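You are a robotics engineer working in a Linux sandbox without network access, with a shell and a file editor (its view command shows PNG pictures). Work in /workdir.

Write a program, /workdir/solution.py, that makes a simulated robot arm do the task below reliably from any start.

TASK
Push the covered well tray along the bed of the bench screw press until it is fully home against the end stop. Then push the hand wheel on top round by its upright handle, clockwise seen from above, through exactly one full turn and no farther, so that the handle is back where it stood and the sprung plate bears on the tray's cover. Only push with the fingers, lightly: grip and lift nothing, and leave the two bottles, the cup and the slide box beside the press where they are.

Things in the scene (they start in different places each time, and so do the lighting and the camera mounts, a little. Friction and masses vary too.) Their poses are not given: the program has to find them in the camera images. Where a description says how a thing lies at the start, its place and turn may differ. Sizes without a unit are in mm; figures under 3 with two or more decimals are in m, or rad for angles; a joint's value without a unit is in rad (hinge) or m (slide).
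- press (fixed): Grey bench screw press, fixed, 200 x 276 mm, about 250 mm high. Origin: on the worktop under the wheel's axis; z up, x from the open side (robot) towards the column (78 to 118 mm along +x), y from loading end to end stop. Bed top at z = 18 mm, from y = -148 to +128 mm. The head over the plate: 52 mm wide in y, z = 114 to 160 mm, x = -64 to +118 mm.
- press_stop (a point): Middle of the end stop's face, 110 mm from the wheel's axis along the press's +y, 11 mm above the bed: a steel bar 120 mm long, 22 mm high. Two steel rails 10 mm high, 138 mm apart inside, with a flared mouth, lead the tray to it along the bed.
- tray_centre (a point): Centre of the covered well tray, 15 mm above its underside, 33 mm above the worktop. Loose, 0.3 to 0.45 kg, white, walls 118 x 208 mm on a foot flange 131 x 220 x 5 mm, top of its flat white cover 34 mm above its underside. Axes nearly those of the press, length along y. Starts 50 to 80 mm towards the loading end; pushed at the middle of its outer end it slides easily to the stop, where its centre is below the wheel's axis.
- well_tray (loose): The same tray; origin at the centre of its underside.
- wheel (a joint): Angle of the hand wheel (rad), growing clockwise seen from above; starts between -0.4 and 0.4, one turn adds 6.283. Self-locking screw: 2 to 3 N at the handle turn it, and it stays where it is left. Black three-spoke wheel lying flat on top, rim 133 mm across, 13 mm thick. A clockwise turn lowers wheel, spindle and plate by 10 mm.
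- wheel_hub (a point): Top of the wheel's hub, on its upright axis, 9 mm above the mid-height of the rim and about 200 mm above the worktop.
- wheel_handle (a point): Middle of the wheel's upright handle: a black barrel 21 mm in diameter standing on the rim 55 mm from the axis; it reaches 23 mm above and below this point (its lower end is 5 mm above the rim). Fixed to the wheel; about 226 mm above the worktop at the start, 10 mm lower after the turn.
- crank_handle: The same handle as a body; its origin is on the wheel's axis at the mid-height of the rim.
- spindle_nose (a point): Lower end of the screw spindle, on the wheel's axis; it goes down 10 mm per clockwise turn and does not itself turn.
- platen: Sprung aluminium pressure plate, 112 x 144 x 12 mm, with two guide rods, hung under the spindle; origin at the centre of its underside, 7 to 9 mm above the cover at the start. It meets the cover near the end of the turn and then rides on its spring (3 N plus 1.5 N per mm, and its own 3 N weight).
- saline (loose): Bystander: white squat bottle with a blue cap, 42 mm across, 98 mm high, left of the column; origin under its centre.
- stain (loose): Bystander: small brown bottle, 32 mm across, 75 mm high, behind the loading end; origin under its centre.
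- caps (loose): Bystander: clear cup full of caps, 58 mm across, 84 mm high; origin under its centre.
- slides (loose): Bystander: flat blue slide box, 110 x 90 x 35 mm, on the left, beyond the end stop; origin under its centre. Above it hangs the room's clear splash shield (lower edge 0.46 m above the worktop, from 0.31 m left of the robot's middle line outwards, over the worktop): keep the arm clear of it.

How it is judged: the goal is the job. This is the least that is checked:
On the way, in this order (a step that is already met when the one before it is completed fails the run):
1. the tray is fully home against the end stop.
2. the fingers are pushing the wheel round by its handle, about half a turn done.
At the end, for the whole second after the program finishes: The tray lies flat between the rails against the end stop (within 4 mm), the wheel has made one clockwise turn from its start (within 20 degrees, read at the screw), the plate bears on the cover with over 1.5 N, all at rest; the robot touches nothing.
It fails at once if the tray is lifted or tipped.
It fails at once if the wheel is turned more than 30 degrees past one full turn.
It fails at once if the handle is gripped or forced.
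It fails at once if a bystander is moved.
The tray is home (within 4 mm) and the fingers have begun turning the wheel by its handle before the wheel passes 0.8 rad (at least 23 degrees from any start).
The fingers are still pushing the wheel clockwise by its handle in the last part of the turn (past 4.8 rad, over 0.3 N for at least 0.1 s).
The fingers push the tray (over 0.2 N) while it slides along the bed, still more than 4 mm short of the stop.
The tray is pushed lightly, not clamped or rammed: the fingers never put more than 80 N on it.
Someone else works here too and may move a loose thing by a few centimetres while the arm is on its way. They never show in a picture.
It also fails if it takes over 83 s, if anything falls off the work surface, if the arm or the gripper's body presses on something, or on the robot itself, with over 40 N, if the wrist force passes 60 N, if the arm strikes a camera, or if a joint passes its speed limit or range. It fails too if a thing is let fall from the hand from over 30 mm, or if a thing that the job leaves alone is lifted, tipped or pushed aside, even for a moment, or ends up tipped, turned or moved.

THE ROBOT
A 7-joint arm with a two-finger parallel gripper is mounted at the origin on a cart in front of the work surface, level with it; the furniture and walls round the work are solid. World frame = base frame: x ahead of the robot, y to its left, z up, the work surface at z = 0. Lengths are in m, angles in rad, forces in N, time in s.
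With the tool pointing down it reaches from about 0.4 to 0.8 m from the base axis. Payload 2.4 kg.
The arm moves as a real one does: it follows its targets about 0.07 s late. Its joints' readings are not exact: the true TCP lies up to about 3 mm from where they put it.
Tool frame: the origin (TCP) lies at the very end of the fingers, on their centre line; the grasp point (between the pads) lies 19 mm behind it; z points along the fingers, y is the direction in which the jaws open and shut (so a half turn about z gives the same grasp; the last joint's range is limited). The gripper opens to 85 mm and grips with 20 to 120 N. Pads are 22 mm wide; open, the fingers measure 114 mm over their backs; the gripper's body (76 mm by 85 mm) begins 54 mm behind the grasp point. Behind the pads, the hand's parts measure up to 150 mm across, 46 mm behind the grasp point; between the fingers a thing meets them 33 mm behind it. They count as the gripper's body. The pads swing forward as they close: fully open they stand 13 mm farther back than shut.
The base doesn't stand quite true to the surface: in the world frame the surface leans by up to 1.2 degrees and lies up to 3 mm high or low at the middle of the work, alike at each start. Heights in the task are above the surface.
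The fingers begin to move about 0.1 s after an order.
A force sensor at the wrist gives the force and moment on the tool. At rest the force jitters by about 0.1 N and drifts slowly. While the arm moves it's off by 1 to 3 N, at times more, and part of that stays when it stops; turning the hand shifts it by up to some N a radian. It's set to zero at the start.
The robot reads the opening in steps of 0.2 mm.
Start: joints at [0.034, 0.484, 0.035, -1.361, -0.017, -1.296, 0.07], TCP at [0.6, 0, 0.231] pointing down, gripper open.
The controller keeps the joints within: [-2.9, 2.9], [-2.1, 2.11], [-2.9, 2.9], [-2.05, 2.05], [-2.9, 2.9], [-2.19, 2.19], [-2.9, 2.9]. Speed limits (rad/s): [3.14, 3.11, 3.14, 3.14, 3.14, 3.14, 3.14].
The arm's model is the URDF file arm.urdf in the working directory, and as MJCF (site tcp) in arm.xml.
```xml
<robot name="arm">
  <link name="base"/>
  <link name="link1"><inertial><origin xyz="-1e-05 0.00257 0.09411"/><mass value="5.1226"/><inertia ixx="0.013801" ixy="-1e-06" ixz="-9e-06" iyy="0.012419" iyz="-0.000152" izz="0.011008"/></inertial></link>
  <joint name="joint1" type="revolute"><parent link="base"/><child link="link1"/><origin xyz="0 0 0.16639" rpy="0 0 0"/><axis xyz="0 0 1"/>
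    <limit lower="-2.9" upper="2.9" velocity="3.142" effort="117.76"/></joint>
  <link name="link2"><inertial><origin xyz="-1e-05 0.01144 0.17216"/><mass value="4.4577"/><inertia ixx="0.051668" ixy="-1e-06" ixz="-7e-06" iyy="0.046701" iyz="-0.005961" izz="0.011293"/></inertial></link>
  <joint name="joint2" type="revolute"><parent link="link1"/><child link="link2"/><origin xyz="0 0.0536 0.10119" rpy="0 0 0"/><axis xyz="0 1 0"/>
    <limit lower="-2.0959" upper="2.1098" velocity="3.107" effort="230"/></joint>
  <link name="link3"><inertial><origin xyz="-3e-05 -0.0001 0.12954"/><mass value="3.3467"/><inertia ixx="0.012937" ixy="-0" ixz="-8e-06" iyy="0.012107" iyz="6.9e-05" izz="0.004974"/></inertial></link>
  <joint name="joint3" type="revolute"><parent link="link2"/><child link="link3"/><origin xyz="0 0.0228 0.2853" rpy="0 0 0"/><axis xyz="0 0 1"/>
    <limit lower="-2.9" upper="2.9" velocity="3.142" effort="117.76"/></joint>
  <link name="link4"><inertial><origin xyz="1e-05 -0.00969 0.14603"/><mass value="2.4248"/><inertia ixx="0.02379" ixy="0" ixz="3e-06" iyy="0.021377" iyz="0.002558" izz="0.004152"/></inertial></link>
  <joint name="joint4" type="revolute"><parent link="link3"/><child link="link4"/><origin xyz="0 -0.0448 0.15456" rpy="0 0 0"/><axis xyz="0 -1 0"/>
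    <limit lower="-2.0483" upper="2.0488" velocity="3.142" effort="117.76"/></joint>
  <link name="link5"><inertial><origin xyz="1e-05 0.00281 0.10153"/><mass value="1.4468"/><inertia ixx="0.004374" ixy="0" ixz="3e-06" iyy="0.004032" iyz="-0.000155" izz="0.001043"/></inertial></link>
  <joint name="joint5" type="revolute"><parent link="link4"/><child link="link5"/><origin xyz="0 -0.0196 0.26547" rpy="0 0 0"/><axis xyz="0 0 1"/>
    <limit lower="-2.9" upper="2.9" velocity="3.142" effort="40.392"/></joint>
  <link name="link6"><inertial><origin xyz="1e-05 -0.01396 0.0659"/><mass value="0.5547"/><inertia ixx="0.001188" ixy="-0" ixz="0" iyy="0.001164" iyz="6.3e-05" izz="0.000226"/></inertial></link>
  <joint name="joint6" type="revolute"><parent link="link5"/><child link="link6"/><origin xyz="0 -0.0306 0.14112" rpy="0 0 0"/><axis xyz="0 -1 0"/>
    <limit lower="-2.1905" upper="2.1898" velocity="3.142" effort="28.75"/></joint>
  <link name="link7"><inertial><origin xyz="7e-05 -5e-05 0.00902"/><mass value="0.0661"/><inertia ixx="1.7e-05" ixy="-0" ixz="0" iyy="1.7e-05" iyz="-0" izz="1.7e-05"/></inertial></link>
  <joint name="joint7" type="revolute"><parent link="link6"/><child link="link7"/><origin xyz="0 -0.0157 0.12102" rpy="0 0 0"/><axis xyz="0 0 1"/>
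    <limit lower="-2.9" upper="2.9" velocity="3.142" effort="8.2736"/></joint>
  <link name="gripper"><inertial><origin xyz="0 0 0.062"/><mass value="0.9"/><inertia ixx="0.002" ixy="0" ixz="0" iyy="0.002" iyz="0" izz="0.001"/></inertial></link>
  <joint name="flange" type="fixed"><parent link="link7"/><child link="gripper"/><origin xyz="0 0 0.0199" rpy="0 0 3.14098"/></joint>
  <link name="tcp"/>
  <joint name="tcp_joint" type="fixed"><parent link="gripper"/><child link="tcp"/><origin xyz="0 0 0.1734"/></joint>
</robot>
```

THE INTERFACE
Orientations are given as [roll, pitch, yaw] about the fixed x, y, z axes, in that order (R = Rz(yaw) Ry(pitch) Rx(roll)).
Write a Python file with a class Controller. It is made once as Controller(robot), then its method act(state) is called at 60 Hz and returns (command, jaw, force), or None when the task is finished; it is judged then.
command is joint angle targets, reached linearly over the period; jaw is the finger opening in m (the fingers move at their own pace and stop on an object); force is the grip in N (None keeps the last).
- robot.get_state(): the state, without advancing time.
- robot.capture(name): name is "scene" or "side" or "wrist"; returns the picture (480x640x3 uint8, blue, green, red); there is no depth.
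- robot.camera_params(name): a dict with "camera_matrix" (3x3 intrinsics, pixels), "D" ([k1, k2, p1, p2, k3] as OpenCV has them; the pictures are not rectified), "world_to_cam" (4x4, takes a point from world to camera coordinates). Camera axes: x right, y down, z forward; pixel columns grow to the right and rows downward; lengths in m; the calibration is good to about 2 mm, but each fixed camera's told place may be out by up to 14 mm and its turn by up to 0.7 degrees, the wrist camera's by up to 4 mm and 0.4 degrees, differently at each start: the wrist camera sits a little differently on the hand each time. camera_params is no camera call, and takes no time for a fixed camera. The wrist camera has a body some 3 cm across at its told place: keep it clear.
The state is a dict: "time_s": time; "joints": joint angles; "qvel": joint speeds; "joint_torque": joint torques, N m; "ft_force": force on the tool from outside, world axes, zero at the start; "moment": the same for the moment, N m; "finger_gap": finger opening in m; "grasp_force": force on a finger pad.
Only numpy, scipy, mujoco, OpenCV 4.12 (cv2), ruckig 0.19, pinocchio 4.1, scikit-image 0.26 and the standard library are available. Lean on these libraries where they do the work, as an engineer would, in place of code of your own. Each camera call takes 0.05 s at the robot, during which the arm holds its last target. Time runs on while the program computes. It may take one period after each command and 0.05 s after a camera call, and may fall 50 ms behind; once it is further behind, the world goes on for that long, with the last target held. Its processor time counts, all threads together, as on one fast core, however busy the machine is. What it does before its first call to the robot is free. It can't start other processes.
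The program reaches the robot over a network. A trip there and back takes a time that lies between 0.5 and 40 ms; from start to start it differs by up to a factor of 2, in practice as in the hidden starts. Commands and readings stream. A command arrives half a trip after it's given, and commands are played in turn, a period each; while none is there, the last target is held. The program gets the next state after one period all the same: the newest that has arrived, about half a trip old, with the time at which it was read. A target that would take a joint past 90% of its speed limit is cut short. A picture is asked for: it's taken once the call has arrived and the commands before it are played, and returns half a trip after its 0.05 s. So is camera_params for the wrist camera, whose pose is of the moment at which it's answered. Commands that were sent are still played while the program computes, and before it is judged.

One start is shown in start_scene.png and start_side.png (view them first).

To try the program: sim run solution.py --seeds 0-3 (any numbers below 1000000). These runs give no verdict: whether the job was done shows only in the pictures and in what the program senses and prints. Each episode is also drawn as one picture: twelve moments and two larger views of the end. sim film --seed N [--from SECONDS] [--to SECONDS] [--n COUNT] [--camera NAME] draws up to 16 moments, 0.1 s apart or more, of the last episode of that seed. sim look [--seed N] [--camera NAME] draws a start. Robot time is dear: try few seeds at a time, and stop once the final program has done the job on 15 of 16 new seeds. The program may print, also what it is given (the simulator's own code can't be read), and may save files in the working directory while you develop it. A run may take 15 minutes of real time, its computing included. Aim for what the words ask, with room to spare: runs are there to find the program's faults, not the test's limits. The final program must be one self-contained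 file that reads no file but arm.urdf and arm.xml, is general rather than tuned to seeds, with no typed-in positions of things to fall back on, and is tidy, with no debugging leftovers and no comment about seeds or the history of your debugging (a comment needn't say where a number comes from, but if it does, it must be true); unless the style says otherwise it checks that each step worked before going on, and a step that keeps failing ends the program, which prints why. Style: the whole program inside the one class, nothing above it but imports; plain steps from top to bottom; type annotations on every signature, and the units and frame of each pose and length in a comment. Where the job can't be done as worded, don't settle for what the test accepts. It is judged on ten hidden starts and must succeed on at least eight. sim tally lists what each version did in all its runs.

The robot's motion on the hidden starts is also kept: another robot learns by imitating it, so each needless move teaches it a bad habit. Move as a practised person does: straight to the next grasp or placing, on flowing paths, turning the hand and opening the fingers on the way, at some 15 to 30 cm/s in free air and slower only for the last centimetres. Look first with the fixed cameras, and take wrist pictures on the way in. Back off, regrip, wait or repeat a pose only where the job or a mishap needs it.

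View /workdir/start_scene.png

View /workdir/start_side.png

```bash
cd /workdir; ls -la; cat arm.xml; sim --help; nproc; python -V
```

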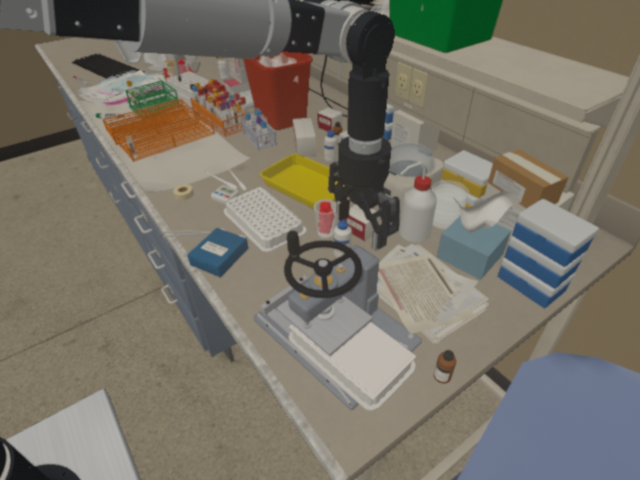

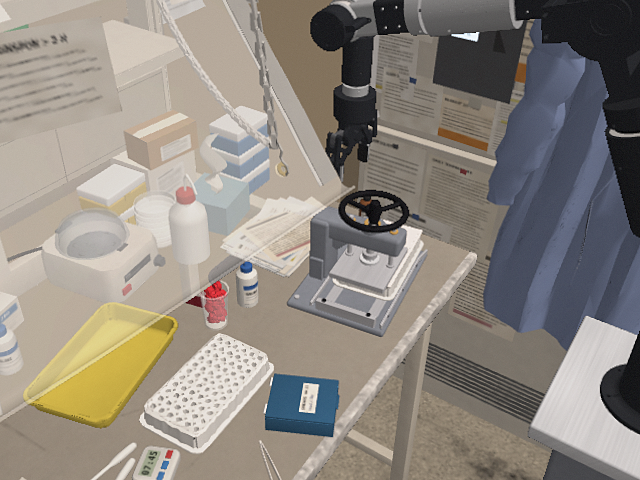

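```text
total 864
drwxr-xr-x  3 agent agent   4096 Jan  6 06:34 .
drwxr-xr-x 23 root  root    4096 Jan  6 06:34 ..
-rw-r--r--  1 agent agent   3470 Jan  1  1970 arm.urdf
-rw-r--r--  1 agent agent   2407 Jan  1  1970 arm.xml
drwxr-xr-x  2 agent agent   4096 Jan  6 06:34 pics
-rw-r--r--  1 agent agent 356912 Jan  1  1970 start_scene.png
-rw-r--r--  1 agent agent 501363 Jan  1  1970 start_side.png
<mujoco model="arm">
  <compiler angle="radian" eulerseq="XYZ"/>
  <worldbody>
    <body name="link1" pos="0 0 0.16639" euler="0 0 0">
      <joint name="joint1" axis="0 0 1" range="-2.9 2.9" armature="2.84"/>
      <inertial pos="-1e-05 0.00257 0.09411" mass="5.1226" fullinertia="0.013801 0.012419 0.011008 -1e-06 -9e-06 -0.000152"/>
      <body name="link2" pos="0 0.0536 0.10119" euler="0 0 0">
        <joint name="joint2" axis="0 1 0" range="-2.0959 2.1098" armature="7.35"/>
        <inertial pos="-1e-05 0.01144 0.17216" mass="4.4577" fullinertia="0.051668 0.046701 0.011293 -1e-06 -7e-06 -0.005961"/>
        <body name="link3" pos="0 0.0228 0.2853" euler="0 0 0">
          <joint name="joint3" axis="0 0 1" range="-2.9 2.9" armature="2.54"/>
          <inertial pos="-3e-05 -0.0001 0.12954" mass="3.3467" fullinertia="0.012937 0.012107 0.004974 -0 -8e-06 6.9e-05"/>
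          <body name="link4" pos="0 -0.0448 0.15456" euler="0 0 0">
            <joint name="joint4" axis="0 -1 0" range="-2.0483 2.0488" armature="2.45"/>
            <inertial pos="1e-05 -0.00969 0.14603" mass="2.4248" fullinertia="0.02379 0.021377 0.004152 0 3e-06 0.002558"/>
            <body name="link5" pos="0 -0.0196 0.26547" euler="0 0 0">
              <joint name="joint5" axis="0 0 1" range="-2.9 2.9" armature="0.261"/>
              <inertial pos="1e-05 0.00281 0.10153" mass="1.4468" fullinertia="0.004374 0.004032 0.001043 0 3e-06 -0.000155"/>
              <body name="link6" pos="0 -0.0306 0.14112" euler="0 0 0">
                <joint name="joint6" axis="0 -1 0" range="-2.1905 2.1898" armature="0.159"/>
                <inertial pos="1e-05 -0.01396 0.0659" mass="0.5547" fullinertia="0.001188 0.001164 0.000226 -0 0 6.3e-05"/>
                <body name="link7" pos="0 -0.0157 0.12102" euler="0 0 0">
                  <joint name="joint7" axis="0 0 1" range="-2.9 2.9" armature="0.0186"/>
                  <inertial pos="7e-05 -5e-05 0.00902" mass="0.0661" fullinertia="1.7e-05 1.7e-05 1.7e-05 -0 0 -0"/>
                  <body name="gripper" pos="0 0 0.0199" euler="0 0 3.14098">
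                    <inertial pos="0 0 0.062" mass="0.9" diaginertia="0.002 0.002 0.001"/>
                    <site name="tcp" pos="0 0 0.1734"/>
                  </body>
                </body>
              </body>
            </body>
          </body>
        </body>
      </body>
    </body>
  </worldbody>
</mujoco>usage: sim [-h] {run,look,film,tally} ...

positional arguments:
  {run,look,film,tally}

options:
  -h, --help            show this help message and exit
4
Python 3.13.15
```

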